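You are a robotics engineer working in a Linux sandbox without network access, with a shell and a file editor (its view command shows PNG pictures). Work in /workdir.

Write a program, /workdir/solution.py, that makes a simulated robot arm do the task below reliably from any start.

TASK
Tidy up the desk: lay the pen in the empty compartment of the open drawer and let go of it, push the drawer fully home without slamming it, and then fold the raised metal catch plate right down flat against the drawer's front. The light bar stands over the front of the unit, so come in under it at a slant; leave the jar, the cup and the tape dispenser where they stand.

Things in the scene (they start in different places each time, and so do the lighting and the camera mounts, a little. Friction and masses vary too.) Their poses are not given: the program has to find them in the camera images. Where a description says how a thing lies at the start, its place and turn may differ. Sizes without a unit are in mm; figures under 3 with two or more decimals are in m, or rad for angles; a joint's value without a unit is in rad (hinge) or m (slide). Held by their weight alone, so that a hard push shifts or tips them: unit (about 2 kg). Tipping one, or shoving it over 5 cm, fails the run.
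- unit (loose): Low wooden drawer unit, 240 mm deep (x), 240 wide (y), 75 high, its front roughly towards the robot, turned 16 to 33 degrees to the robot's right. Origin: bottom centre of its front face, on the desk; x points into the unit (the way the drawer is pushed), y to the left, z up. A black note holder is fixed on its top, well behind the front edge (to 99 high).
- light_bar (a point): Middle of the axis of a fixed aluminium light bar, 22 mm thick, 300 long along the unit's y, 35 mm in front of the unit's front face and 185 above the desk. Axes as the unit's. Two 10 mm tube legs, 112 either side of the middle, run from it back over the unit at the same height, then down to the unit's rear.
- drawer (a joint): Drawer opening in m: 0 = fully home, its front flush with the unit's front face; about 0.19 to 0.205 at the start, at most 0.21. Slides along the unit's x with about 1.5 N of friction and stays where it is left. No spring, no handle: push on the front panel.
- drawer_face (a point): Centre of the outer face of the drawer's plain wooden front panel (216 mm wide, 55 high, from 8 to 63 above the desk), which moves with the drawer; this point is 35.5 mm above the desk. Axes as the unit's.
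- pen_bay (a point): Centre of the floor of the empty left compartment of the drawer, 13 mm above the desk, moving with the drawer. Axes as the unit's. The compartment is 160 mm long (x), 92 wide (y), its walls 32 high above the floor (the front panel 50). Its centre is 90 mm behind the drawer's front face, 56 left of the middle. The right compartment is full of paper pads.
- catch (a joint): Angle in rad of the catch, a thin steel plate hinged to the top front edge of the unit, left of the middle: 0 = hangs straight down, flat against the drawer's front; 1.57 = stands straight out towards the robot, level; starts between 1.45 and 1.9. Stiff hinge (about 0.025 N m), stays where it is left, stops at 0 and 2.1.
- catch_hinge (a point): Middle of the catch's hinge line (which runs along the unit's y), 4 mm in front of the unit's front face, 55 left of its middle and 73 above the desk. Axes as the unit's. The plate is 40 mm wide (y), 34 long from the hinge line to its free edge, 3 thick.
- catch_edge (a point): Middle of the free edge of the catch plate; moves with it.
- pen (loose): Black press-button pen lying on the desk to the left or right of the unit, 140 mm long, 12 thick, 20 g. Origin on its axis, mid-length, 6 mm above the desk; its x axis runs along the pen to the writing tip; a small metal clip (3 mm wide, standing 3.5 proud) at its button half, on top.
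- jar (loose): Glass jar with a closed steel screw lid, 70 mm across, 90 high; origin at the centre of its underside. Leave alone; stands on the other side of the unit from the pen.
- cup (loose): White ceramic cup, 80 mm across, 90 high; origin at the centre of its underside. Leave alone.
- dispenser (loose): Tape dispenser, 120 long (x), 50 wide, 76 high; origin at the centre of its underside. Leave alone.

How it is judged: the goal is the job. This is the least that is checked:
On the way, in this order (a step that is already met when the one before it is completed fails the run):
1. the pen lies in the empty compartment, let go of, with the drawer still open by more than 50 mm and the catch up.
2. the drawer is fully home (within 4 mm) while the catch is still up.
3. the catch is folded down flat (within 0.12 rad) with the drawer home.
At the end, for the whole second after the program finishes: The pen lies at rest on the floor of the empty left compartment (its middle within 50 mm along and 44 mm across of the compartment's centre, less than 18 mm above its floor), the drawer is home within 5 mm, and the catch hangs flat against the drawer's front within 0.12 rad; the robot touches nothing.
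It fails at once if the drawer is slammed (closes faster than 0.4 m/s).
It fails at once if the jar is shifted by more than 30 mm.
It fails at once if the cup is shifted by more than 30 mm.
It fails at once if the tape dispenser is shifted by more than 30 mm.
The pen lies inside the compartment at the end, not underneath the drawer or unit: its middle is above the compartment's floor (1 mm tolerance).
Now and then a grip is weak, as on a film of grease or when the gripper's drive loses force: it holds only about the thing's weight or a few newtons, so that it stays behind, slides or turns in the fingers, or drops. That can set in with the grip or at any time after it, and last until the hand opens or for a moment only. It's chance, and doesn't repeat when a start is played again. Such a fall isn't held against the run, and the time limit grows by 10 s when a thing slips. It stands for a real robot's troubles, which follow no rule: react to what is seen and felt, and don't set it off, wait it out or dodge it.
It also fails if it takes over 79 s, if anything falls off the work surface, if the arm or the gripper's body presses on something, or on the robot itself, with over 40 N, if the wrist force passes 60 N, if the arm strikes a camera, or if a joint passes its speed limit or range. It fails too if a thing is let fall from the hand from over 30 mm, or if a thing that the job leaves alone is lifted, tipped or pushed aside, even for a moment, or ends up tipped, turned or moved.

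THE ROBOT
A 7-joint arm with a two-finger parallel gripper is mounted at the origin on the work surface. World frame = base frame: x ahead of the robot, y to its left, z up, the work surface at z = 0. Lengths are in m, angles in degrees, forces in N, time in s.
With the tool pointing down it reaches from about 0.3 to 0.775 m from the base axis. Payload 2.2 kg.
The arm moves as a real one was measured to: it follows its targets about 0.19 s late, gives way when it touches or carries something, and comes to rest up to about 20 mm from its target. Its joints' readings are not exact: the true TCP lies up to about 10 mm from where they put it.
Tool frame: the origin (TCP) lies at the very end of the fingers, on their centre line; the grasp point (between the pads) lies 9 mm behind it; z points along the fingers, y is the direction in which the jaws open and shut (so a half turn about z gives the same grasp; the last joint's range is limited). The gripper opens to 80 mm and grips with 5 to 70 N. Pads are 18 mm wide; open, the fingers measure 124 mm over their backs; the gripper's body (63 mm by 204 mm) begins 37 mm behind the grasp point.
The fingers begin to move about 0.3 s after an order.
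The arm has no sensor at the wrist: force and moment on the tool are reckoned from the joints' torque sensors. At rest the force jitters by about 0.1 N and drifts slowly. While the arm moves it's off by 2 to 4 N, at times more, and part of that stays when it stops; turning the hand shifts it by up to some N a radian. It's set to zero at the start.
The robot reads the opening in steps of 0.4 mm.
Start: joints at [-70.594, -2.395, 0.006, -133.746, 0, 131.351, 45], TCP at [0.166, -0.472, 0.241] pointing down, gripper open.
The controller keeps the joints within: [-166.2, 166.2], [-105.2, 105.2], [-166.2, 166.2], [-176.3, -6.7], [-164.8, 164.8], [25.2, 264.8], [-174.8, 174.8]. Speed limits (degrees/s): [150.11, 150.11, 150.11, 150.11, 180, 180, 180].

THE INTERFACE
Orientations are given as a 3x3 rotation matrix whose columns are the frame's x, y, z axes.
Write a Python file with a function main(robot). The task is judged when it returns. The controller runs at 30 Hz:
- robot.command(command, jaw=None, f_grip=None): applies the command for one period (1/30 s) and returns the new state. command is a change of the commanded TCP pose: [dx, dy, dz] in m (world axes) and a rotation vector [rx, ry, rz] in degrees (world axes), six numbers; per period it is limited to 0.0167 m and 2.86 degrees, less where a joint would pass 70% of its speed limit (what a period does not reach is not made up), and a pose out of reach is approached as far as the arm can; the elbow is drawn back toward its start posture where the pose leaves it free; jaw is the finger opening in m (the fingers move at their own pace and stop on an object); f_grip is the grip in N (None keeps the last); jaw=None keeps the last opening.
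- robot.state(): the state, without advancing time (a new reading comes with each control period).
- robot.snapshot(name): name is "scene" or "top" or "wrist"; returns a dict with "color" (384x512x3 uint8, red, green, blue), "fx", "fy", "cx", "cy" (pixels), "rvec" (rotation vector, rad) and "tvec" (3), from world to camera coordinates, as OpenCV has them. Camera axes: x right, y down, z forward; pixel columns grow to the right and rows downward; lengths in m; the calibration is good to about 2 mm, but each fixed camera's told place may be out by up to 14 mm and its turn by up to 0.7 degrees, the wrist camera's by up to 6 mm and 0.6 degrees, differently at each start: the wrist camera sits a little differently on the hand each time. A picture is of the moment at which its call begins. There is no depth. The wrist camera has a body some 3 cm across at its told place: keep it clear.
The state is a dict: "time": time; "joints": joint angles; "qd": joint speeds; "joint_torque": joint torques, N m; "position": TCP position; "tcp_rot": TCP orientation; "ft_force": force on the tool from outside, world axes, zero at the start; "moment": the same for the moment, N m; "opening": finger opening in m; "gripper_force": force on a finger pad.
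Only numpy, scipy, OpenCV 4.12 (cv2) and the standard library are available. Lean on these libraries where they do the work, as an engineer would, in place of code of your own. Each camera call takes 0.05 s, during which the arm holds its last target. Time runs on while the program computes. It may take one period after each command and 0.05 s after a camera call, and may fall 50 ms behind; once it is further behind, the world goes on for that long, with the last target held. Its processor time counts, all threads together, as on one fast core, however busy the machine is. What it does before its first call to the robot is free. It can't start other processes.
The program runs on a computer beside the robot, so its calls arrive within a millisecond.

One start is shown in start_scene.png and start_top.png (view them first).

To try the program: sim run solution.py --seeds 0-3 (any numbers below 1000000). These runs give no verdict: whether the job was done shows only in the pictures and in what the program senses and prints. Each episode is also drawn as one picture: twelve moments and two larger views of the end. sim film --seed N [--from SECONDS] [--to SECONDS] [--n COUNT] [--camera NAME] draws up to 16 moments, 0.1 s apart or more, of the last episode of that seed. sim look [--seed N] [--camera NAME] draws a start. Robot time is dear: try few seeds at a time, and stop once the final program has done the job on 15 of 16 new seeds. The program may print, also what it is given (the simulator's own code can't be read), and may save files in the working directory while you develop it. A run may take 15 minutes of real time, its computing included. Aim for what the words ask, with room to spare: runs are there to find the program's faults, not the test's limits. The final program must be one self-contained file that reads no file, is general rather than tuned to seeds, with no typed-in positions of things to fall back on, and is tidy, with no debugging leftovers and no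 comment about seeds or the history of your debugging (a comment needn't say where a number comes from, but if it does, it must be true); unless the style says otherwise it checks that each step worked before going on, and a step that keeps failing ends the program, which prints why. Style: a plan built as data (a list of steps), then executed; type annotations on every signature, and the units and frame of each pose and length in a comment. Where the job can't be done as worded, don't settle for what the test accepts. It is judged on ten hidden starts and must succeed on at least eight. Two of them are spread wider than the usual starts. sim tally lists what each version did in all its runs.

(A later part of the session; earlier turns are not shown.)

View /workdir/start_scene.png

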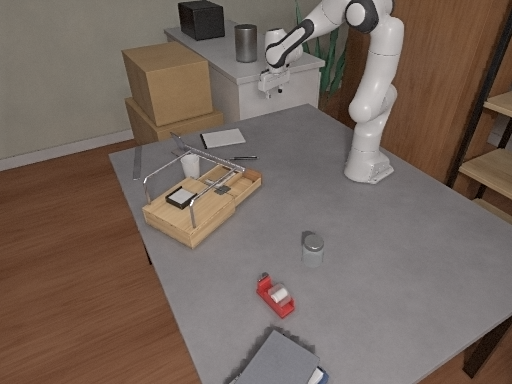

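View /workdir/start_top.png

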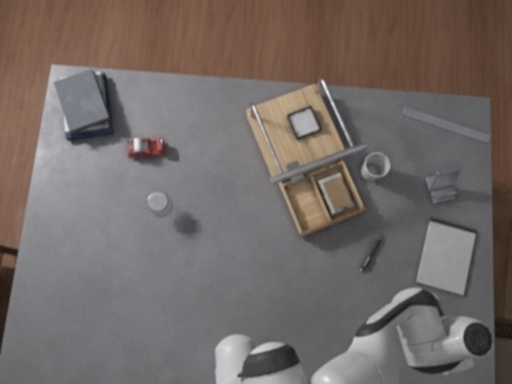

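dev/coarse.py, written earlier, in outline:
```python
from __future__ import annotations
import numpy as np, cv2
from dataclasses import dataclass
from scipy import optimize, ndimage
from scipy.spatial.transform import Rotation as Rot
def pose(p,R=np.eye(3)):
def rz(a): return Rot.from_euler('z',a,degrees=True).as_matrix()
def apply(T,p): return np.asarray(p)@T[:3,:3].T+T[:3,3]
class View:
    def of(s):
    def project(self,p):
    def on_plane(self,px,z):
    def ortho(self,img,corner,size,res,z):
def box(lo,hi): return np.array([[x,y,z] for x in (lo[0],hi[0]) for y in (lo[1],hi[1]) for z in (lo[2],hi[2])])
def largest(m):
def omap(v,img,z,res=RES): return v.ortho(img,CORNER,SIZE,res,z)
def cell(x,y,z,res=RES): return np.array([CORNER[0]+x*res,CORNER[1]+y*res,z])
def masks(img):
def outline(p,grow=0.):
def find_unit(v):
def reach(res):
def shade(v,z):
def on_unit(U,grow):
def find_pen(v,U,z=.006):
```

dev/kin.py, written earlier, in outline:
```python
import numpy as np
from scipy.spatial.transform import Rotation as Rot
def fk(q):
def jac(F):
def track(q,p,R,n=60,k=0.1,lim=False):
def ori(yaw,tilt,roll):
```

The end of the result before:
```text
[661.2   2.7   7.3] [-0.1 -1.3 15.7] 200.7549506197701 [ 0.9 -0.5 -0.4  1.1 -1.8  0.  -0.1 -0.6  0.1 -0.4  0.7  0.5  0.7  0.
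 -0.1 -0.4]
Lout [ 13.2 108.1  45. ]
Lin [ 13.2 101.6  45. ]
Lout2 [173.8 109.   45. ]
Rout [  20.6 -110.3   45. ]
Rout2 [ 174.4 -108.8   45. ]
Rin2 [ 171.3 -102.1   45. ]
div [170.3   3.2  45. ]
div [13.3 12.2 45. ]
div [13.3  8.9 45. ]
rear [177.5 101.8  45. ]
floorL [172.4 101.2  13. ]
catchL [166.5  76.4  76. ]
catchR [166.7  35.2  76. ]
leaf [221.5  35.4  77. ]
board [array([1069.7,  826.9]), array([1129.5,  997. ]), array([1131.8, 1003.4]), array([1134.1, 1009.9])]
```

```bash
cd /workdir; cat > dev/clear.py <<'E'
import sys;sys.path.insert(0,'dev')
from coarse import *
np.set_printoptions(precision=1,suppress=True,linewidth=170)
def rx(a): return Rot.from_euler('x',a,degrees=True).as_matrix()
def ry(a): return Rot.from_euler('y',a,degrees=True).as_matrix()
def seg(a,b,st=.004):
    a,b=np.array(a,float),np.array(b,float);return np.linspace(a,b,int(np.linalg.norm(b-a)/st)+2)
def obst(o,angles=(1.45,1.6,1.75,1.9)):
    d={}
    d['panel']=np.vstack([seg((-o+x,-.108,z),(-o+x,.108,z)) for x,z in ((0,.063),(.01,.063),(.01,.05),(.01,.035),(.01,.02))])
    d['walls']=np.vstack([seg((-o,y,z),(0,y,z)) for y,z in ((.102,.045),(.108,.045),(.004,.045),(.01,.045),(.01,.02),(.102,.02),(-.105,.045))]+[seg((-o+.17,-.1,z),(-o+.17,.1,z)) for z in (.045,.032,.02)])
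    d['catch']=np.vstack([seg((-.004-r*np.sin(a),.035,.073-r*np.cos(a)+t),(-.004-r*np.sin(a),.075,.073-r*np.cos(a)+t)) for a in angles for r in (.034,.025) for t in (-.0015,.0015)])
    d['unit']=seg((0,-.12,.075),(0,.12,.075))
    d['bar']=seg((-.035,-.15,.185),(-.035,.15,.185))
    return d
def sbox(p,c,h):
    q=np.abs(p-c)-h;return np.linalg.norm(np.maximum(q,0),axis=-1)+np.minimum(q.max(-1),0)
def scyl(r,z,R,z0,z1):
    q=np.stack([r-R,np.abs(z-(z0+z1)/2)-(z1-z0)/2],-1);return np.linalg.norm(np.maximum(q,0),axis=-1)+np.minimum(q.max(-1),0)
def parts(p,w):
    return {'body':sbox(p,[0,0,-.079],[.0315,.102,.033]),'fing':np.minimum(sbox(p,[0,0,-.012],[.009,w/2+.015,.012]),sbox(p,[0,0,-.036],[.0105,w/2+.022,.012])),
     'cam':np.linalg.norm(p-[.075,0,-.0925],axis=-1)-.017,'wrist':scyl(np.hypot(p[:,0],p[:,1]),p[:,2],.045,-.3,-.112)}
def clear(T,O,w,P=None):
    out={}
    for n,pts in O.items():
        r=.011 if n=='bar' else 0
        for k,d in parts((pts-T[:3,3])@T[:3,:3],w).items(): out[k+'-'+n]=d.min()-r
        if P is not None:
            p=(pts-P[:3,3])@P[:3,:3];out['pen-'+n]=scyl(np.hypot(p[:,1],p[:,2]),p[:,0],.006,-.07,.07).min()-r
    return out
DOWN=rz(180)@rx(180)
def hand(P,s,g,roll): return P@pose([-s,0,0],rx(roll))@pose([0,0,0],ry(-g)@DOWN)@pose([0,0,.004])
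OB={o:obst(o) for o in (.19,.205)}
def path(x,psi,roll,s,g):
    y=x[0];W=np.array([[x[1],x[2],100,x[3]],[x[1],x[2],x[4],x[3]],[x[5],x[6],x[7],x[8]],[90,y,34,x[9]],[90,y,19,0]])
    res={}
    for o,O in OB.items():
        for i in range(4):
            for u in np.linspace(0,1,5,endpoint=i==3):
                w=W[i]+u*(W[i+1]-W[i]);P=pose([w[0]/1e3-o,w[1]/1e3,w[2]/1e3],rz(psi)@ry(w[3]))
                c=clear(hand(P,s,g,roll),O,.024 if (i==3 and u==1) else .012,P)
                for k,d in c.items(): res[k]=min(res.get(k,1),d)
    return res
if __name__=='__main__':
  from multiprocessing import Pool
  def job(a):
    psi,roll,s,g=a
    def f(x):
        r=np.array(list(path(x,psi,roll,s,g).values()))*1e3;return 2*np.log(np.exp(-r/2).sum())+.01*(x[9]**2)*.1+max(0,x[9]-9)+max(0,x[3]-14)+max(0,x[8]-14)
    x0=np.array([56,72,50,10,64,88,52,56,10,5.])
    r=optimize.minimize(f,x0,method='Nelder-Mead',options=dict(maxfev=450,initial_simplex=np.vstack([x0,x0+5*np.eye(10)])))
    c=path(r.x,psi,roll,s,g)
    return '%s %s %s'%(a,r.x.round(),[(k,round(float(v)*1e3,1)) for k,v in sorted(c.items(),key=lambda t:t[1])[:6]])
  for l in Pool(4).map(job,[(0,0,.005,6),(-10,0,.005,6),(-15,0,.005,6),(-15,-4,.005,6),(-20,-4,.005,6),(-15,-4,.012,3),(-15,-4,.02,0),(-15,-4,.035,-5),(-22,-6,.005,5),(-15,-4,.045,-8),(-15,-4,-.005,10),(-15,-4,.0,6)]):print(l)
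E
OMP_NUM_THREADS=1 python3 dev/clear.py
```

```bash
cd /workdir; cat > dev/lag.py <<'E'
import pickle,glob,numpy as np
from scipy import signal
import cv2
log,_,_=pickle.load(open(sorted(glob.glob('data/p1_*'))[1],'rb'))
c=np.cumsum([l[0][:3] for l in log],0)[:380];p=np.array([l[2]['position'] for l in log])[:380];p-=p[0]
for d in range(0,6):
    print(d,[round(float(np.diff(signal.lfilter(np.r_[np.zeros(d),a],[1,a-1],c,axis=0)-p,axis=0).std()*1e3),3) for a in (.15,.2,.25,.33,.5,.7,1)])
F=np.array([l[2]['ft_force'] for l in log])
print(F[220:400:6].round(1).T)
E
python3 dev/lag.py
```

```text
(0, 0, 0.005, 6) [56. 73. 48. 14. 71. 88. 47. 62.  9.  0.] [('pen-panel', 8.5), ('pen-catch', 9.3), ('wrist-bar', 9.8), ('pen-walls', 10.0), ('fing-walls', 12.0), ('body-walls', 12.6)]
(-10, 0, 0.005, 6) [55. 72. 46. 14. 70. 88. 53. 62.  9.  2.] [('pen-panel', 8.7), ('wrist-bar', 9.9), ('pen-catch', 9.9), ('pen-walls', 10.1), ('fing-walls', 10.7), ('body-walls', 12.5)]
(-15, 0, 0.005, 6) [54. 68. 52. 14. 72. 86. 49. 61.  9.  6.] [('pen-panel', 8.2), ('body-bar', 9.3), ('fing-walls', 10.5), ('pen-walls', 10.9), ('wrist-bar', 11.0), ('pen-catch', 11.3)]
(-15, -4, 0.005, 6) [52. 65. 52. 14. 78. 86. 49. 61.  9.  6.] [('pen-panel', 8.5), ('body-walls', 9.3), ('wrist-bar', 9.5), ('pen-catch', 9.7), ('fing-walls', 10.3), ('pen-walls', 10.9)]
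(-20, -4, 0.005, 6) [52. 66. 48.  9. 72. 85. 51. 63.  9.  5.] [('body-panel', 8.2), ('pen-panel', 8.8), ('body-walls', 9.4), ('wrist-bar', 10.3), ('fing-walls', 10.3), ('body-bar', 10.4)]
(-15, -4, 0.012, 3) [51. 66. 53. 14. 73. 86. 54. 62.  9.  6.] [('pen-panel', 8.6), ('wrist-bar', 9.4), ('pen-catch', 9.7), ('fing-walls', 10.3), ('body-panel', 10.8), ('pen-walls', 10.9)]
(-15, -4, 0.02, 0) [49. 67. 58. 14. 73. 87. 43. 62.  8.  4.] [('body-panel', 6.9), ('pen-panel', 8.9), ('pen-catch', 9.9), ('fing-walls', 10.4), ('pen-walls', 10.9), ('wrist-bar', 11.1)]
(-15, -4, 0.035, -5) [46. 73. 50. 14. 70. 88. 52. 61.  9.  2.] [('body-panel', 5.7), ('body-walls', 8.7), ('pen-panel', 9.7), ('fing-walls', 10.4), ('pen-catch', 10.5), ('pen-walls', 10.8)]
(-22, -6, 0.005, 5) [51. 49. 59. 14. 85. 84. 51. 62.  7.  2.] [('pen-panel', 8.5), ('body-walls', 8.6), ('body-panel', 8.6), ('fing-walls', 9.5), ('pen-walls', 9.7), ('wrist-bar', 10.6)]
(-15, -4, 0.045, -8) [45. 74. 51. 14. 69. 89. 53. 61. 10.  2.] [('body-panel', 5.2), ('body-walls', 6.8), ('fing-walls', 9.5), ('pen-panel', 10.6), ('pen-walls', 10.8), ('pen-catch', 10.9)]
(-15, -4, -0.005, 10) [55. 57. 42. 14. 82. 87. 41. 63.  7.  6.] [('body-walls', 6.8), ('pen-panel', 8.7), ('fing-walls', 10.0), ('pen-walls', 10.4), ('pen-catch', 10.5), ('body-bar', 11.7)]
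(-15, -4, 0.0, 6) [54. 61. 49. 13. 71. 84. 54. 62.  8.  5.] [('pen-panel', 6.6), ('wrist-bar', 8.3), ('pen-catch', 9.1), ('body-walls', 9.3), ('fing-walls', 10.2), ('pen-walls', 10.8)]
```

```text
0 [0.355, 0.403, 0.461, 0.532, 0.619, 0.669, 0.708]
1 [0.346, 0.354, 0.395, 0.456, 0.535, 0.584, 0.621]
2 [0.365, 0.33, 0.346, 0.389, 0.458, 0.502, 0.537]
3 [0.407, 0.335, 0.322, 0.34, 0.39, 0.428, 0.459]
4 [0.467, 0.368, 0.329, 0.318, 0.34, 0.366, 0.391]
5 [0.538, 0.424, 0.366, 0.327, 0.316, 0.326, 0.34]
[[-1.3 -1.  -1.4 -0.9 -1.2 -0.9 -1.9 -1.6 -3.1 -2.1 -1.9 -1.3 -1.2 -1.8
  -1.2 -1.1 -1.1 -1.7 -1.7  0.1 -0.6 -1.2 -1.3 -1.6 -2.  -2.  -2.1 -2.3
  -0.8 -0.1]
 [-1.9 -1.1 -0.8 -1.2 -1.7 -1.4 -3.  -0.6 -2.2 -0.7 -1.9 -1.3 -1.6 -2.
  -1.8 -2.2 -2.2 -2.3 -0.7 -1.3 -1.9 -1.9 -1.7 -2.  -2.1 -2.1 -2.2 -2.4
  -1.1 -1.6]
 [-0.8  0.7 -0.   0.  -0.4 -0.9 -0.3  1.1  0.8  0.1 -1.3 -1.2 -1.1 -0.8
  -1.  -1.  -0.7  0.4 -0.2  1.2  0.5 -0.9 -0.3 -1.1  0.4  0.4  0.4  0.5
  -0.  -0.5]]
```

```bash
cd /workdir; cat > dev/clear2.py <<'E'
import sys;sys.path.insert(0,'dev')
from clear import *
import kin,ikfit
O=obst(0.);O.pop('walls');O.pop('panel')
def slant(p,t,az=0,roll=0): return pose(p,rz(az)@ry(-t)@DOWN@rz(roll))
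def show(c): return [(k,round(float(v)*1e3)) for k,v in sorted(c.items(),key=lambda t:t[1])[:4]]
for t,az,roll,y,z in [(54,0,0,-.02,.044),(54,10,0,-.02,.044),(54,12,0,-.03,.044),(54,15,0,-.03,.044),(54,12,6,-.03,.044),(54,12,-6,-.03,.044),(50,12,0,-.03,.044),(54,12,0,-.04,.044)]:
    T=slant([0,y,z],t,az,roll);c=box((-.009,-.014,0),(.009,.014,0))@T[:3,:3].T;T[0,3]=-c[:,0].max()
    b=apply(T,box((-.0315,-.102,-.112),(.0315,.102,-.046)))
    print(t,az,roll,y,z,'x',round(T[0,3]*1e3),'contact z',round((z+c[c[:,0].argmax(),2])*1e3),show(clear(T,O,0)),'ymin',round(b[:,1].min()*1e3),'zmin',round(b[:,2].min()*1e3))
def coords(T):
    z=-T[:3,2];ax=np.cross([0,0,1],z);t=ax/max(np.linalg.norm(ax),1e-9)*np.degrees(np.arccos(min(1,z[2])))
    F=Rot.from_rotvec(-t,degrees=True).as_matrix()@T[:3,:3];b=np.degrees(np.arctan2(T[1,3],T[0,3]))
    return np.r_[T[:3,3],(np.degrees(np.arctan2(F[1,0],F[0,0]))-b+115)%360-115+b,t[:2]]
def unc(s): return pose(s[:3],Rot.from_rotvec([s[4],s[5],0],degrees=True).as_matrix()@rz(s[3])@rx(180))
W=np.eye(7)[2]
for ux,uy,yaw in [(.62,0,25),(.56,-.12,35),(.56,.12,14),(.68,-.12,35),(.68,.13,14),(.56,.12,35),(.56,-.12,14)]:
    U=pose([ux,uy,0],rz(yaw));q=kin.Q0.copy();cur=coords(kin.fk(q)[-1]);print('unit',ux,uy,yaw)
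    def go(T,name=None):
        global q,cur
        s=coords(T);n=int(30*max(np.linalg.norm(s[:3]-cur[:3])/.2,np.linalg.norm(s[3:]-cur[3:])/50))+8;worst=0;tab=1;ym=0;q4=0
        for i in range(1,n+8):
            x=unc(cur+(s-cur)*min(1,i/n));F=kin.fk(q)[-1];c=np.r_[x[:3,3]-F[:3,3],Rot.from_matrix(x[:3,:3]@F[:3,:3].T).as_rotvec(degrees=True)]
            q2=ikfit.step(q,c,.03,W,1e-6);worst=max(worst,(np.abs(q2-q)/ikfit.VM).max());q=q2;q4=min(q4,q[3])
            S=kin.spheres(kin.fk(q));tab=min(tab,(S[:,2]-S[:,3]).min());Su=apply(np.linalg.inv(U),S[:,:3]);low=S[:,2]-S[:,3]<.095
            if low.any(): ym=max(ym,(np.abs(Su[low,1])+S[low,3]).max())
        cur=s
        if name: print('  %-7s'%name,np.degrees(q).round(),'v%.2f'%worst,'tab',round(tab*1e3),'ylow',round(ym*1e3),'q4',round(np.degrees(q4)),'base',round(1e3*(np.hypot(S[:,0],S[:,1])-S[:,3]).min()))
    go(U@slant([-.105,.02,.235],-5,-15),'survey')
    go(U@hand(pose([-.133,.051,.074],rz(-15)@ry(13)),.005,6,-3))
    go(U@hand(pose([-.11,.051,.019],rz(-15)),.005,6,-3),'release')
    go(U@slant([-.23,-.01,.035],0,-15),'push1')
    p=apply(U,[-.07,0,.235]);b=np.degrees(np.arctan2(p[1],p[0]))
    go(pose(p,rz(b)@DOWN));go(pose(apply(U,[-.085,0,.17]),rz(b)@ry(-54)@DOWN),'tilt')
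    go(U@slant([-.09,0,.15],54),'V4')
    go(U@slant([-.14,-.03,.044],54,12),'push2');go(U@slant([-.01,-.03,.044],54,12),'home')
    go(U@slant([-.01,.055,.05],54),'fold')
E
OMP_NUM_THREADS=1 python3 dev/clear2.py
python3 - <<'E'
import sys;sys.path.insert(0,'dev')
from coarse import *
import pickle,glob
o=[]
for f in sorted(glob.glob('data/p1_*')):
    log,sn,_=pickle.load(open(f,'rb'));v=[View.of(d) for n,d,s in sn if n=='wrist'][1]
    c=v.on_plane([240,170],.006);o.append(v.ortho(v.image,c[:2]-.11,(.22,.22),.0003,.006)[:,:,::-1])
cv2.imwrite('pics/m.png',np.hstack(o))
E
```

View /workdir/pics/m.png

```text
54 0 0 -0.02 0.044 x -5 contact z 51 [('body-catch', -3), ('fing-unit', 19), ('body-unit', 32), ('fing-catch', 33)] ymin -122 zmin 46
54 10 0 -0.02 0.044 x -8 contact z 51 [('body-catch', 7), ('fing-unit', 19), ('body-unit', 20), ('fing-catch', 36)] ymin -139 zmin 46
54 12 0 -0.03 0.044 x -8 contact z 51 [('body-catch', 10), ('fing-unit', 19), ('body-unit', 19), ('wrist-bar', 41)] ymin -152 zmin 46
54 15 0 -0.03 0.044 x -9 contact z 51 [('body-catch', 14), ('body-unit', 16), ('fing-unit', 18), ('wrist-bar', 41)] ymin -157 zmin 46
54 12 6 -0.03 0.044 x -7 contact z 50 [('body-catch', 10), ('body-unit', 18), ('fing-unit', 20), ('wrist-bar', 41)] ymin -150 zmin 37
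54 12 -6 -0.03 0.044 x -9 contact z 52 [('body-catch', 11), ('fing-unit', 17), ('body-unit', 20), ('body-bar', 34)] ymin -154 zmin 37
50 12 0 -0.03 0.044 x -9 contact z 51 [('body-catch', 9), ('fing-unit', 17), ('body-unit', 18), ('wrist-bar', 34)] ymin -152 zmin 49
54 12 0 -0.04 0.044 x -8 contact z 51 [('body-catch', 12), ('fing-unit', 18), ('body-unit', 21), ('wrist-bar', 41)] ymin -162 zmin 46
unit 0.62 0 25
  survey  [ -10.    3.    7. -127.   -2.  125. -146.] v0.30 tab 325 ylow 0 q4 -147 base 219
  release [  -1.   27.   -0. -140.  -13.  173. -134.] v0.36 tab 105 ylow 0 q4 -140 base 273
  push1   [ -22.   18.    6. -149.   -8.  167. -153.] v0.24 tab 105 ylow 0 q4 -149 base 232
  tilt    [  -6.   21.    1. -153.   -1.  227. -135.] v0.63 tab 173 ylow 0 q4 -153 base 229
  V4      [ -25.   28.    2. -142.  -55.  227. -126.] v0.44 tab 146 ylow 0 q4 -153 base 249
  push2   [ -33.   49.   -2. -127.  -74.  235. -130.] v0.23 tab 43 ylow 138 q4 -142 base 271
  home    [ -26.   55.    3. -108.  -74.  225. -115.] v0.26 tab 32 ylow 158 q4 -127 base 350
  fold    [ -10.   47.    2. -131.  -33.  231. -135.] v0.53 tab 34 ylow 188 q4 -131 base 295
unit 0.56 -0.12 35
  survey  [ -23.   -1.    4. -133.   -4.  127. -171.] v0.31 tab 325 ylow 0 q4 -143 base 192
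  release [ -27.   24.    6. -147.  -10.  177. -166.] v0.33 tab 105 ylow 0 q4 -147 base 252
  push1   [ -54.   21.   16. -143.  -20.  163. -175.] v0.37 tab 105 ylow 0 q4 -147 base 253
  tilt    [ -45.   21.   27. -157.    5.  230. -147.] v1.00 tab 177 ylow 0 q4 -157 base 215
  V4      [ -59.   36.   14. -123. -103.  226. -107.] v0.66 tab 133 ylow 0 q4 -157 base 307
  push2   [ -25.   64.  -29. -101.  -90.  259.  175.] v0.44 tab 31 ylow 159 q4 -123 base 364
  home    [ -46.   62.   11.  -89. -114.  230.  -97.] v0.37 tab 25 ylow 181 q4 -101 base 398
  fold    [ -55.   50.   20. -130.  -75.  219. -138.] v0.73 tab 26 ylow 193 q4 -130 base 265
unit 0.56 0.12 14
  survey  [   8.   -5.    6. -136.    2.  127. -122.] v0.29 tab 325 ylow 0 q4 -157 base 174
  release [  25.   24.   -7. -145.  -17.  173. -100.] v0.34 tab 105 ylow 0 q4 -145 base 255
  push1   [   1.   10.    5. -164.  -10.  174. -117.] v0.34 tab 105 ylow 0 q4 -164 base 176
  tilt    [  19.   17.   -7. -162.   -2.  233. -132.] v1.00 tab 171 ylow 0 q4 -163 base 196
  V4      [  15.   22.   -6. -162.   -5.  237. -133.] v0.12 tab 151 ylow 0 q4 -162 base 199
  push2   [   3.   47.   -8. -155.  -28.  256. -141.] v0.29 tab 50 ylow 122 q4 -161 base 143
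  home    [   1.   47.   -3. -136.  -27.  237. -134.] v0.23 tab 46 ylow 131 q4 -154 base 270
  fold    [  18.   45.    2. -139.    6.  239. -137.] v0.40 tab 47 ylow 190 q4 -139 base 283
unit 0.68 -0.12 35
  survey  [ -25.   17.   10. -108.   -7.  120. -166.] v0.31 tab 325 ylow 0 q4 -138 base 293
  release [ -22.   34.    7. -125.   -9.  165. -163.] v0.30 tab 105 ylow 0 q4 -125 base 322
  push1   [ -38.   31.   10. -123.  -11.  154. -175.] v0.28 tab 105 ylow 0 q4 -125 base 318
  tilt    [ -16.   28.    0. -136.   -2.  218. -134.] v0.58 tab 172 ylow 0 q4 -136 base 284
  V4      [ -45.   48.   11.  -96. -109.  226.  -86.] v0.96 tab 131 ylow 0 q4 -136 base 389
  push2   [-25.  75. -27. -67. -90. 256. 175.] v0.40 tab 25 ylow 187 q4 -96 base 434
  home    [-24.  91. -27. -35. -92. 251. -49.] v1.00 tab 5 ylow 204 q4 -67 base 439
  fold    [ -73.   80.  -55.   -8. -117.  254.   31.] v1.00 tab 6 ylow 239 q4 -32 base 424
unit 0.68 0.13 14
  survey  [   2.   15.   11. -112.   -2.  121. -121.] v0.29 tab 325 ylow 0 q4 -150 base 279
  release [  16.   34.   -1. -123.  -13.  161. -107.] v0.31 tab 105 ylow 0 q4 -123 base 326
  push1   [   2.   21.    5. -143.   -6.  164. -121.] v0.24 tab 105 ylow 0 q4 -143 base 254
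  tilt    [  13.   26.   -3. -141.   -2.  221. -133.] v0.59 tab 171 ylow 0 q4 -141 base 268
  V4      [  10.   29.   -2. -141.   -8.  224. -132.] v0.15 tab 150 ylow 0 q4 -141 base 275
  push2   [  -2.   47.   -3. -137.  -30.  238. -135.] v0.24 tab 47 ylow 130 q4 -141 base 261
  home    [  -4.   54.    2. -112.  -34.  221. -127.] v0.30 tab 41 ylow 142 q4 -136 base 358
  fold    [  18.   51.   -2. -118.    2.  223. -133.] v0.45 tab 42 ylow 185 q4 -118 base 350
unit 0.56 0.12 35
  survey  [   5.   -4.    5. -136.   -1.  127. -145.] v0.30 tab 325 ylow 0 q4 -156 base 175
  release [  14.   23.   -4. -148.  -16.  178. -129.] v0.38 tab 105 ylow 0 q4 -148 base 245
  push1   [ -13.   13.    7. -158.  -11.  171. -150.] v0.30 tab 105 ylow 0 q4 -158 base 198
  tilt    [  21.   18.  -14. -161.   -5.  233. -129.] v1.00 tab 168 ylow 0 q4 -161 base 201
  V4      [  -2.   25.  -11. -152.  -50.  235. -128.] v0.40 tab 148 ylow 0 q4 -161 base 203
  push2   [ -14.   47.  -10. -138.  -68.  243. -137.] v0.25 tab 48 ylow 128 q4 -151 base 213
  home    [ -11.   50.   -1. -121.  -64.  231. -125.] v0.22 tab 40 ylow 144 q4 -137 base 306
  fold    [   4.   45.    2. -140.  -28.  238. -139.] v0.45 tab 41 ylow 193 q4 -140 base 251
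unit 0.56 -0.12 14
  survey  [ -20.   -4.    4. -136.   -1.  127. -148.] v0.30 tab 325 ylow 0 q4 -145 base 177
  release [ -12.   23.   -3. -149.  -15.  178. -134.] v0.38 tab 105 ylow 0 q4 -149 base 245
  push1   [ -38.   14.    7. -157.  -11.  171. -155.] v0.30 tab 105 ylow 0 q4 -157 base 204
  tilt    [  -5.   18.  -13. -161.   -5.  232. -130.] v1.00 tab 169 ylow 0 q4 -161 base 202
  V4      [ -29.   26.  -10. -149.  -57.  234. -127.] v0.42 tab 147 ylow 0 q4 -160 base 212
  push2   [ -41.   48.   -9. -134.  -74.  241. -134.] v0.24 tab 46 ylow 131 q4 -149 base 234
  home    [ -36.   51.   -1. -118.  -70.  230. -123.] v0.21 tab 37 ylow 148 q4 -133 base 317
  fold    [ -23.   45.    2. -139.  -33.  237. -139.] v0.46 tab 39 ylow 194 q4 -139 base 248
```

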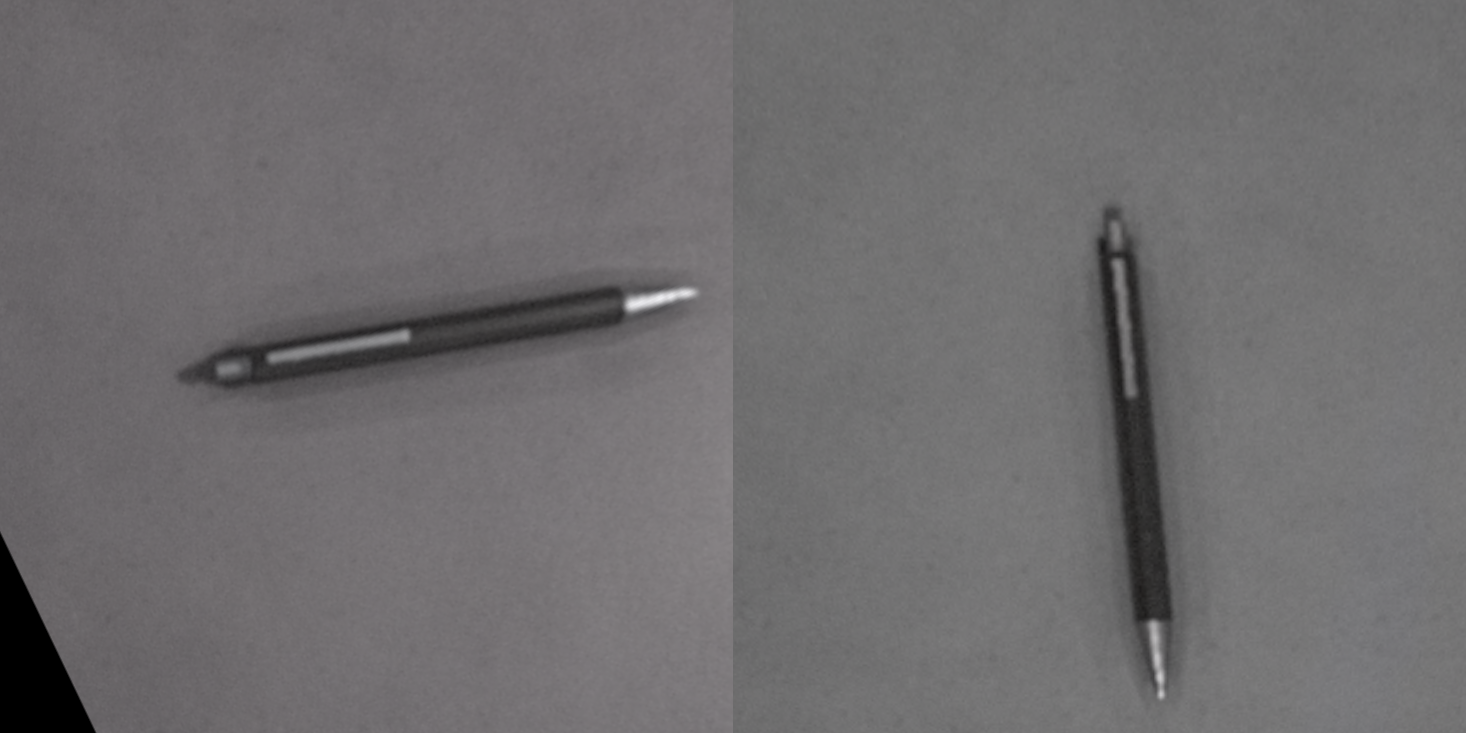

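```bash
cd /workdir; python3 - <<'E'
s=open('dev/clear2.py').read()
s=s.replace("for t,az,roll,y,z in [(54,0,0,-.02,.044),","for t,az,roll,y,z in [(45,12,0,-.02,.046),(45,12,-10,-.02,.046),(45,12,10,-.02,.046),(42,14,0,-.02,.046),(45,9,0,-.025,.048),(42,14,-10,-.02,.046)]:\n#")
a=s.index("    go(U@slant([-.105")
s=s[:a]+'''    go(U@slant([-.105,.02,.235],-5,-15))
    p=apply(U,[-.07,0,.235]);b=np.degrees(np.arctan2(p[1],p[0]));d=yaw-b
    go(pose(p,rz(b)@DOWN));go(pose(apply(U,[-.075,0,.19]),rz(b)@ry(-50)@DOWN),'tilt')
    az=-np.clip(d-15,5,20)
    def level(p,t,az):
        z=(rz(az)@ry(-t)@DOWN)[:,2];x=np.cross([0,1,0],z);x/=np.linalg.norm(x);return pose(p,np.c_[x,np.cross(z,x),z])
    go(U@level([-.09,0,.15],53,az),'V4')
    go(U@slant([-.14,-.02,.046],45,12,RO),'push2');go(U@slant([-.01,-.02,.046],45,12,RO),'home')
    T=level([0,0,0],53,az);T[:3,3]=np.array([-.019,.055,.096])-T[:3,1]*.047
    go(U@T,'fold0');c=clear(T,O,.08);T[:3,3]+=[.008,0,-.044];c2=clear(T,O,.08)
    print('   az',round(az),show({k:v for k,v in c.items() if k!='fing-catch'}),show({k:v for k,v in c2.items() if 'catch' not in k}),apply(T,box((-.0315,-.102,-.112),(.0315,.102,-.046)))[:,1:].min(0)*1e3,apply(T,box((-.0315,-.102,-.112),(.0315,.102,-.046)))[:,1].max()*1e3,apply(T,[.075,0,-.0925])*1e3)
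    go(U@T,'fold')
'''
s=s.replace("W=np.eye(7)[2]","W=np.eye(7)[2];RO=0").replace("[(.62,0,25),(.56,-.12,35),(.56,.12,14),(.68,-.12,35),(.68,.13,14),(.56,.12,35),(.56,-.12,14)]","[(.62,0,25),(.56,-.12,35),(.56,.12,14),(.68,-.12,35)]")
open('dev/clear2.py','w').write(s)
E
OMP_NUM_THREADS=1 python3 dev/clear2.py
```

```text
45 12 0 -0.02 0.046 x -9 contact z 52 [('body-catch', 7), ('fing-unit', 15), ('body-unit', 17), ('wrist-bar', 23)] ymin -141 zmin 56
45 12 -10 -0.02 0.046 x -10 contact z 54 [('body-catch', 8), ('fing-unit', 13), ('body-bar', 14), ('body-unit', 18)] ymin -142 zmin 44
45 12 10 -0.02 0.046 x -8 contact z 51 [('body-catch', 6), ('body-unit', 16), ('fing-unit', 16), ('wrist-bar', 22)] ymin -138 zmin 44
42 14 0 -0.02 0.046 x -10 contact z 52 [('body-catch', 8), ('fing-unit', 13), ('body-unit', 15), ('wrist-bar', 17)] ymin -143 zmin 59
45 9 0 -0.025 0.048 x -8 contact z 54 [('body-catch', 7), ('fing-unit', 14), ('wrist-bar', 21), ('body-unit', 22)] ymin -142 zmin 58
42 14 -10 -0.02 0.046 x -11 contact z 54 [('body-catch', 9), ('fing-unit', 12), ('body-bar', 14), ('body-unit', 15)] ymin -143 zmin 48
unit 0.62 0 25
  tilt    [  -3.   15.   -1. -152.   -1.  217. -135.] v0.59 tab 208 ylow 0 q4 -152 base 217
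  V4      [ -15.   25.   -1. -149.  -31.  228. -138.] v0.38 tab 153 ylow 0 q4 -152 base 239
  push2   [ -31.   42.   -2. -130.  -77.  224. -125.] v0.45 tab 78 ylow 132 q4 -149 base 270
  home    [ -24.   50.    3. -108.  -83.  215. -104.] v0.31 tab 67 ylow 157 q4 -130 base 351
  fold0   [  -4.   37.   -4. -137.  -23.  229. -137.] v0.77 tab 69 ylow 121 q4 -137 base 292
   az -13 [('body-bar', 18), ('fing-unit', 27), ('body-catch', 35), ('fing-bar', 39)] [('fing-unit', 16), ('body-unit', 30), ('wrist-bar', 38), ('body-bar', 48)] [-83.3  48.7] 129.2854007054659 [-135.6   25.4   53.5]
  fold    [  -4.   45.   -3. -132.  -21.  231. -139.] v0.17 tab 61 ylow 185 q4 -137 base 308
unit 0.56 -0.12 35
  tilt    [ -39.   13.   22. -157.    5.  219. -143.] v1.00 tab 212 ylow 0 q4 -157 base 199
  V4      [ -53.   27.   10. -143.  -64.  224. -139.] v0.48 tab 151 ylow 0 q4 -157 base 236
  push2   [ -16.   60.  -37. -107.  -90.  256.  175.] v0.57 tab 68 ylow 149 q4 -143 base 353
  home    [ -46.   57.   14.  -92. -126.  222.  -85.] v0.37 tab 65 ylow 158 q4 -107 base 402
  fold0   [-103.   78.   66. -131. -137.  165. -102.] v1.00 tab 68 ylow 146 q4 -131 base 280
   az -20 [('body-bar', 17), ('fing-unit', 26), ('body-catch', 34), ('fing-bar', 38)] [('fing-unit', 16), ('body-unit', 23), ('wrist-bar', 36), ('body-bar', 46)] [-75.8  45.7] 138.50117516388934 [-137.4   35.1   57.2]
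  fold    [-100.   84.   62. -127. -143.  165. -100.] v0.12 tab 45 ylow 140 q4 -131 base 286
unit 0.56 0.12 14
  tilt    [  15.   10.   -3. -162.   -1.  221. -134.] v0.72 tab 208 ylow 0 q4 -162 base 180
  V4      [  16.   21.   -2. -162.    4.  235. -137.] v0.24 tab 156 ylow 0 q4 -162 base 203
  push2   [   2.   38.   -6. -158.  -25.  241. -140.] v0.31 tab 87 ylow 109 q4 -162 base 155
  home    [   1.   40.   -0. -138.  -27.  224. -134.] v0.24 tab 83 ylow 119 q4 -158 base 280
  fold0   [  16.   35.   -1. -146.    6.  234. -137.] v0.43 tab 84 ylow 114 q4 -146 base 268
   az -5 [('body-bar', 19), ('fing-unit', 27), ('body-catch', 37), ('wrist-bar', 40)] [('fing-unit', 16), ('body-unit', 37), ('wrist-bar', 38), ('body-bar', 49)] [-90.4  52.3] 117.66243727664158 [-132.4   14.6   49.8]
  fold    [  16.   44.   -1. -141.    6.  237. -137.] v0.18 tab 60 ylow 158 q4 -146 base 279
unit 0.68 -0.12 35
  tilt    [ -14.   23.   -1. -136.   -2.  209. -134.] v0.55 tab 208 ylow 0 q4 -136 base 276
  V4      [ -44.   37.   11. -121.  -68.  216. -124.] v0.47 tab 140 ylow 0 q4 -136 base 316
  push2   [-17.  71. -35. -75. -90. 254. 175.] v0.52 tab 65 ylow 148 q4 -121 base 427
  home    [-15.  85. -36. -38. -91. 250. -60.] v1.00 tab 65 ylow 192 q4 -74 base 447
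  fold0   [  -4.   49.  -26. -111.  -56.  231. -110.] v1.00 tab 79 ylow 183 q4 -111 base 352
   az -20 [('body-bar', 17), ('fing-unit', 26), ('body-catch', 34), ('fing-bar', 38)] [('fing-unit', 16), ('body-unit', 23), ('wrist-bar', 36), ('body-bar', 46)] [-75.8  45.7] 138.50117516388934 [-137.4   35.1   57.2]
  fold    [  -9.   54.  -19. -108.  -52.  229. -117.] v0.12 tab 47 ylow 168 q4 -111 base 359
```

```bash
cd /workdir; for s in $(seq 62 140); do f=$(sim look --seed $s --camera top | awk '{print $2}'); mv $f looks/top_$s.png; done
cat > dev/stats.py <<'E'
import sys;sys.path.insert(0,'dev')
from coarse import *
import pickle,glob
d=pickle.load(open(sorted(glob.glob('data/p0_*'))[0],'rb'))['top']
im=np.full((900,1100,3),255,np.uint8)
P=lambda p:(int(550-p[1]*1e3*1.2),int(330-p[0]*1e3*1.2))
for b in (((0,-.12),(.24,.12)),((-.2,-.108),(0,.108)),((-.046,-.15),(-.024,.15))): cv2.rectangle(im,P(b[0]),P(b[1]),(0,100,200),2)
for y in (-.15,.15,-.2,.2): cv2.line(im,P((-.4,y)),P((.3,y)),(200,200,200))
for i in range(2,141):
    d['color']=cv2.imread(f'looks/top_{i}.png')[:,:,::-1].copy();v=View.of(d)
    U,_=find_unit(v);I=np.linalg.inv(U);p,a,sc,s2=find_pen(v,U)
    if sc-s2>.02: cv2.line(im,P(apply(I,p+rz(a)[:,0]*.07)),P(apply(I,p-rz(a)[:,0]*.07)),(0,0,0))
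    for c,s in find_round(v,U):
        if s>.62 and abs(c[1])<.45 and .35<c[0]<.8: cv2.circle(im,P(apply(I,c)),44,(255,0,0))
    red=largest(omap(v,masks(v.image)[1].astype(np.uint8),.04)*reach(RES)>0)
    q=apply(I,np.c_[np.argwhere(red)[:,::-1]*RES+CORNER,np.zeros(red.sum())])
    cv2.polylines(im,[cv2.convexHull(np.array([P(x) for x in q]))],True,(0,0,255))
cv2.imwrite('pics/m.png',im)
E
python3 dev/stats.py
```

View /workdir/pics/m.png

```text
Traceback (most recent call last):
  File "/workdir/dev/stats.py", line 17, in <module>
    cv2.polylines(im,[cv2.convexHull(np.array([P(x) for x in q]))],True,(0,0,255))
                      ~~~~~~~~~~~~~~^^^^^^^^^^^^^^^^^^^^^^^^^^^^^
cv2.error: OpenCV(4.12.0) /io/opencv/modules/imgproc/src/convhull.cpp:143: error: (-215:Assertion failed) total >= 0 && (depth == CV_32F || depth == CV_32S) in function 'convexHull'
```

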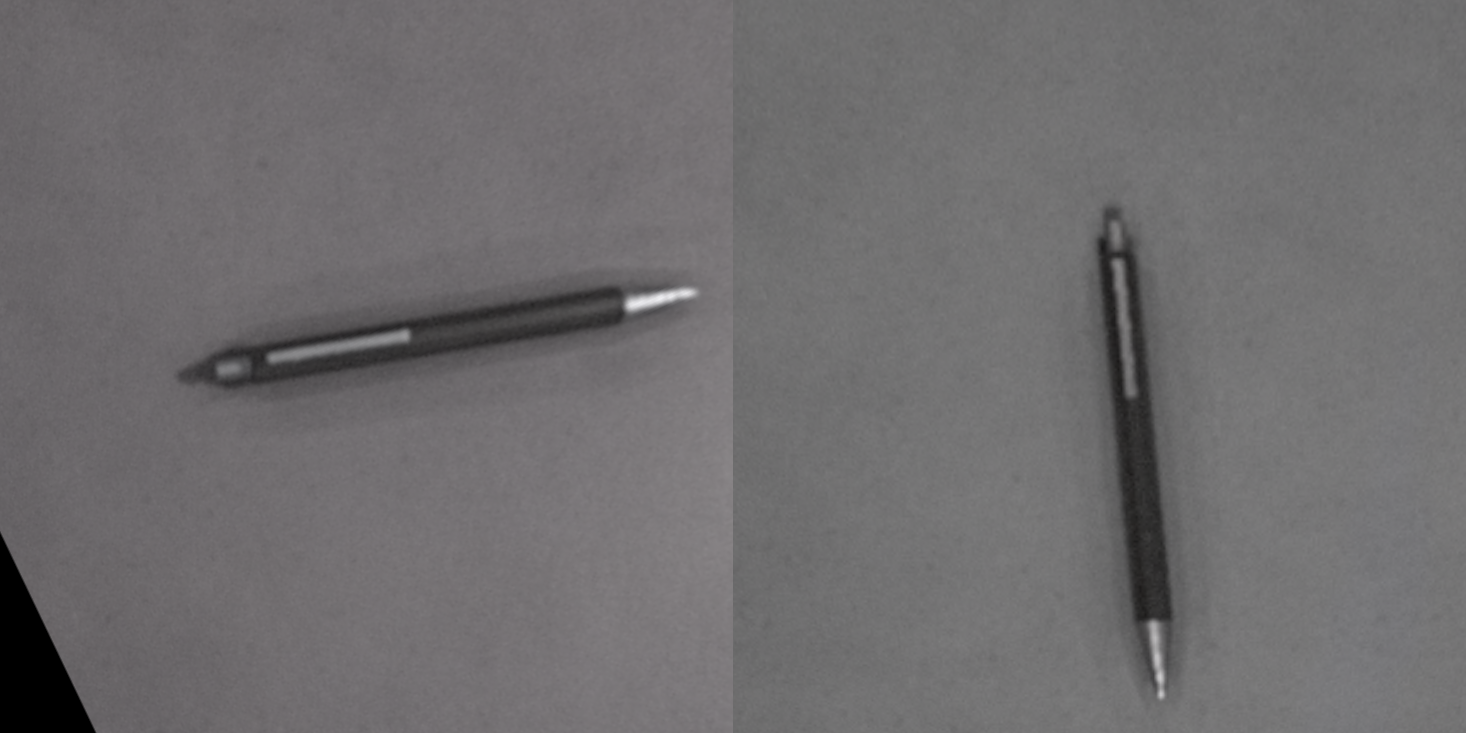

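```bash
cd /workdir; sed -i 's|red=largest(.*|o=omap(v,v.image,.04)+5.;red=largest(cv2.morphologyEx(((np.log(o[...,0]*o[...,2]/o[...,1]**2)>.22)\&~on_unit(U,.012)\&reach(RES)).astype(np.uint8),cv2.MORPH_CLOSE,np.ones((9,9))))|' dev/stats.py; python3 dev/stats.py
```

View /workdir/pics/m.png

```text
Traceback (most recent call last):
  File "/workdir/dev/stats.py", line 17, in <module>
    cv2.polylines(im,[cv2.convexHull(np.array([P(x) for x in q]))],True,(0,0,255))
                      ~~~~~~~~~~~~~~^^^^^^^^^^^^^^^^^^^^^^^^^^^^^
cv2.error: OpenCV(4.12.0) /io/opencv/modules/imgproc/src/convhull.cpp:143: error: (-215:Assertion failed) total >= 0 && (depth == CV_32F || depth == CV_32S) in function 'convexHull'
```

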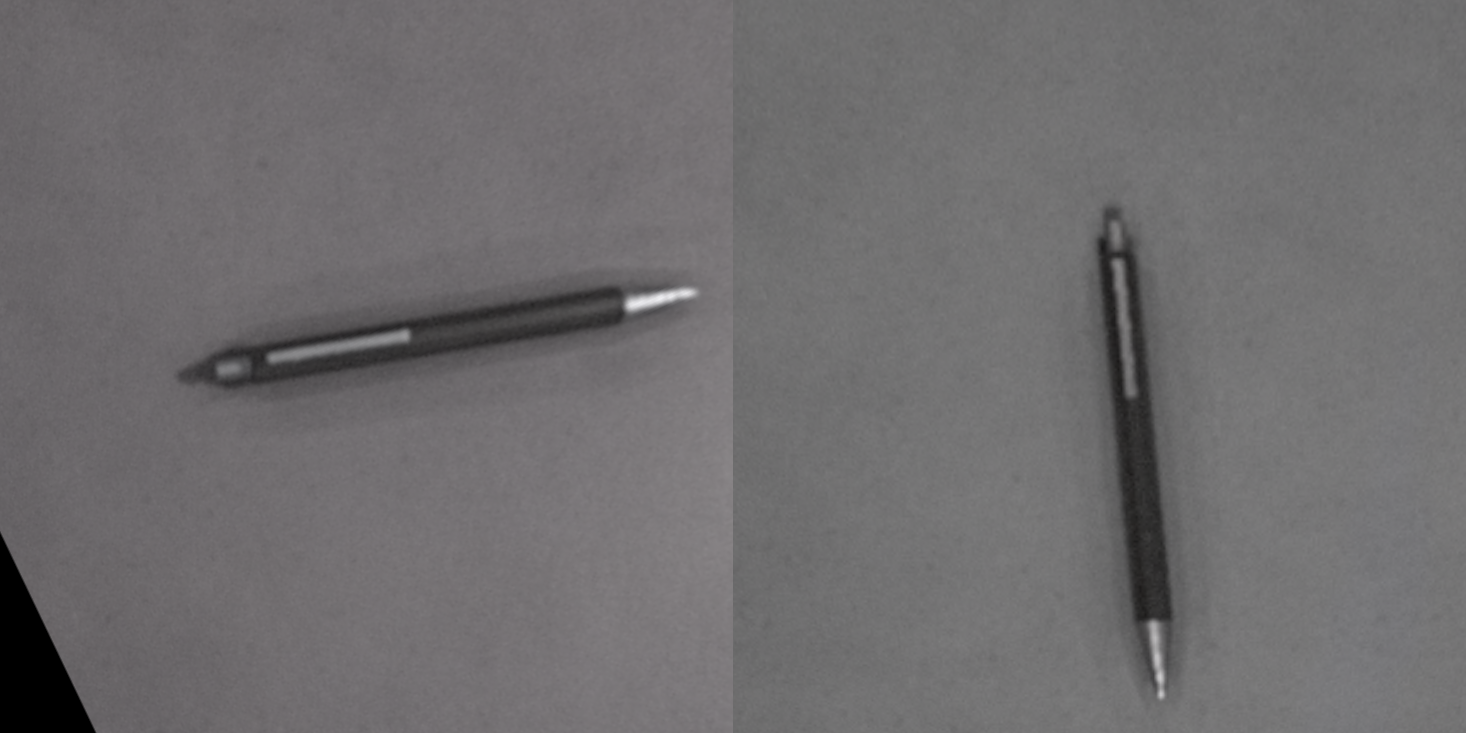

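```bash
cd /workdir; sed -i 's|^    q=apply(I|    if red.sum()<50: print(i,red.sum());continue\n    q=apply(I|' dev/stats.py; python3 dev/stats.py
```

View /workdir/pics/m.png

```text
17 0
20 17
30 0
33 0
41 0
68 0
88 0
92 33
114 7
```

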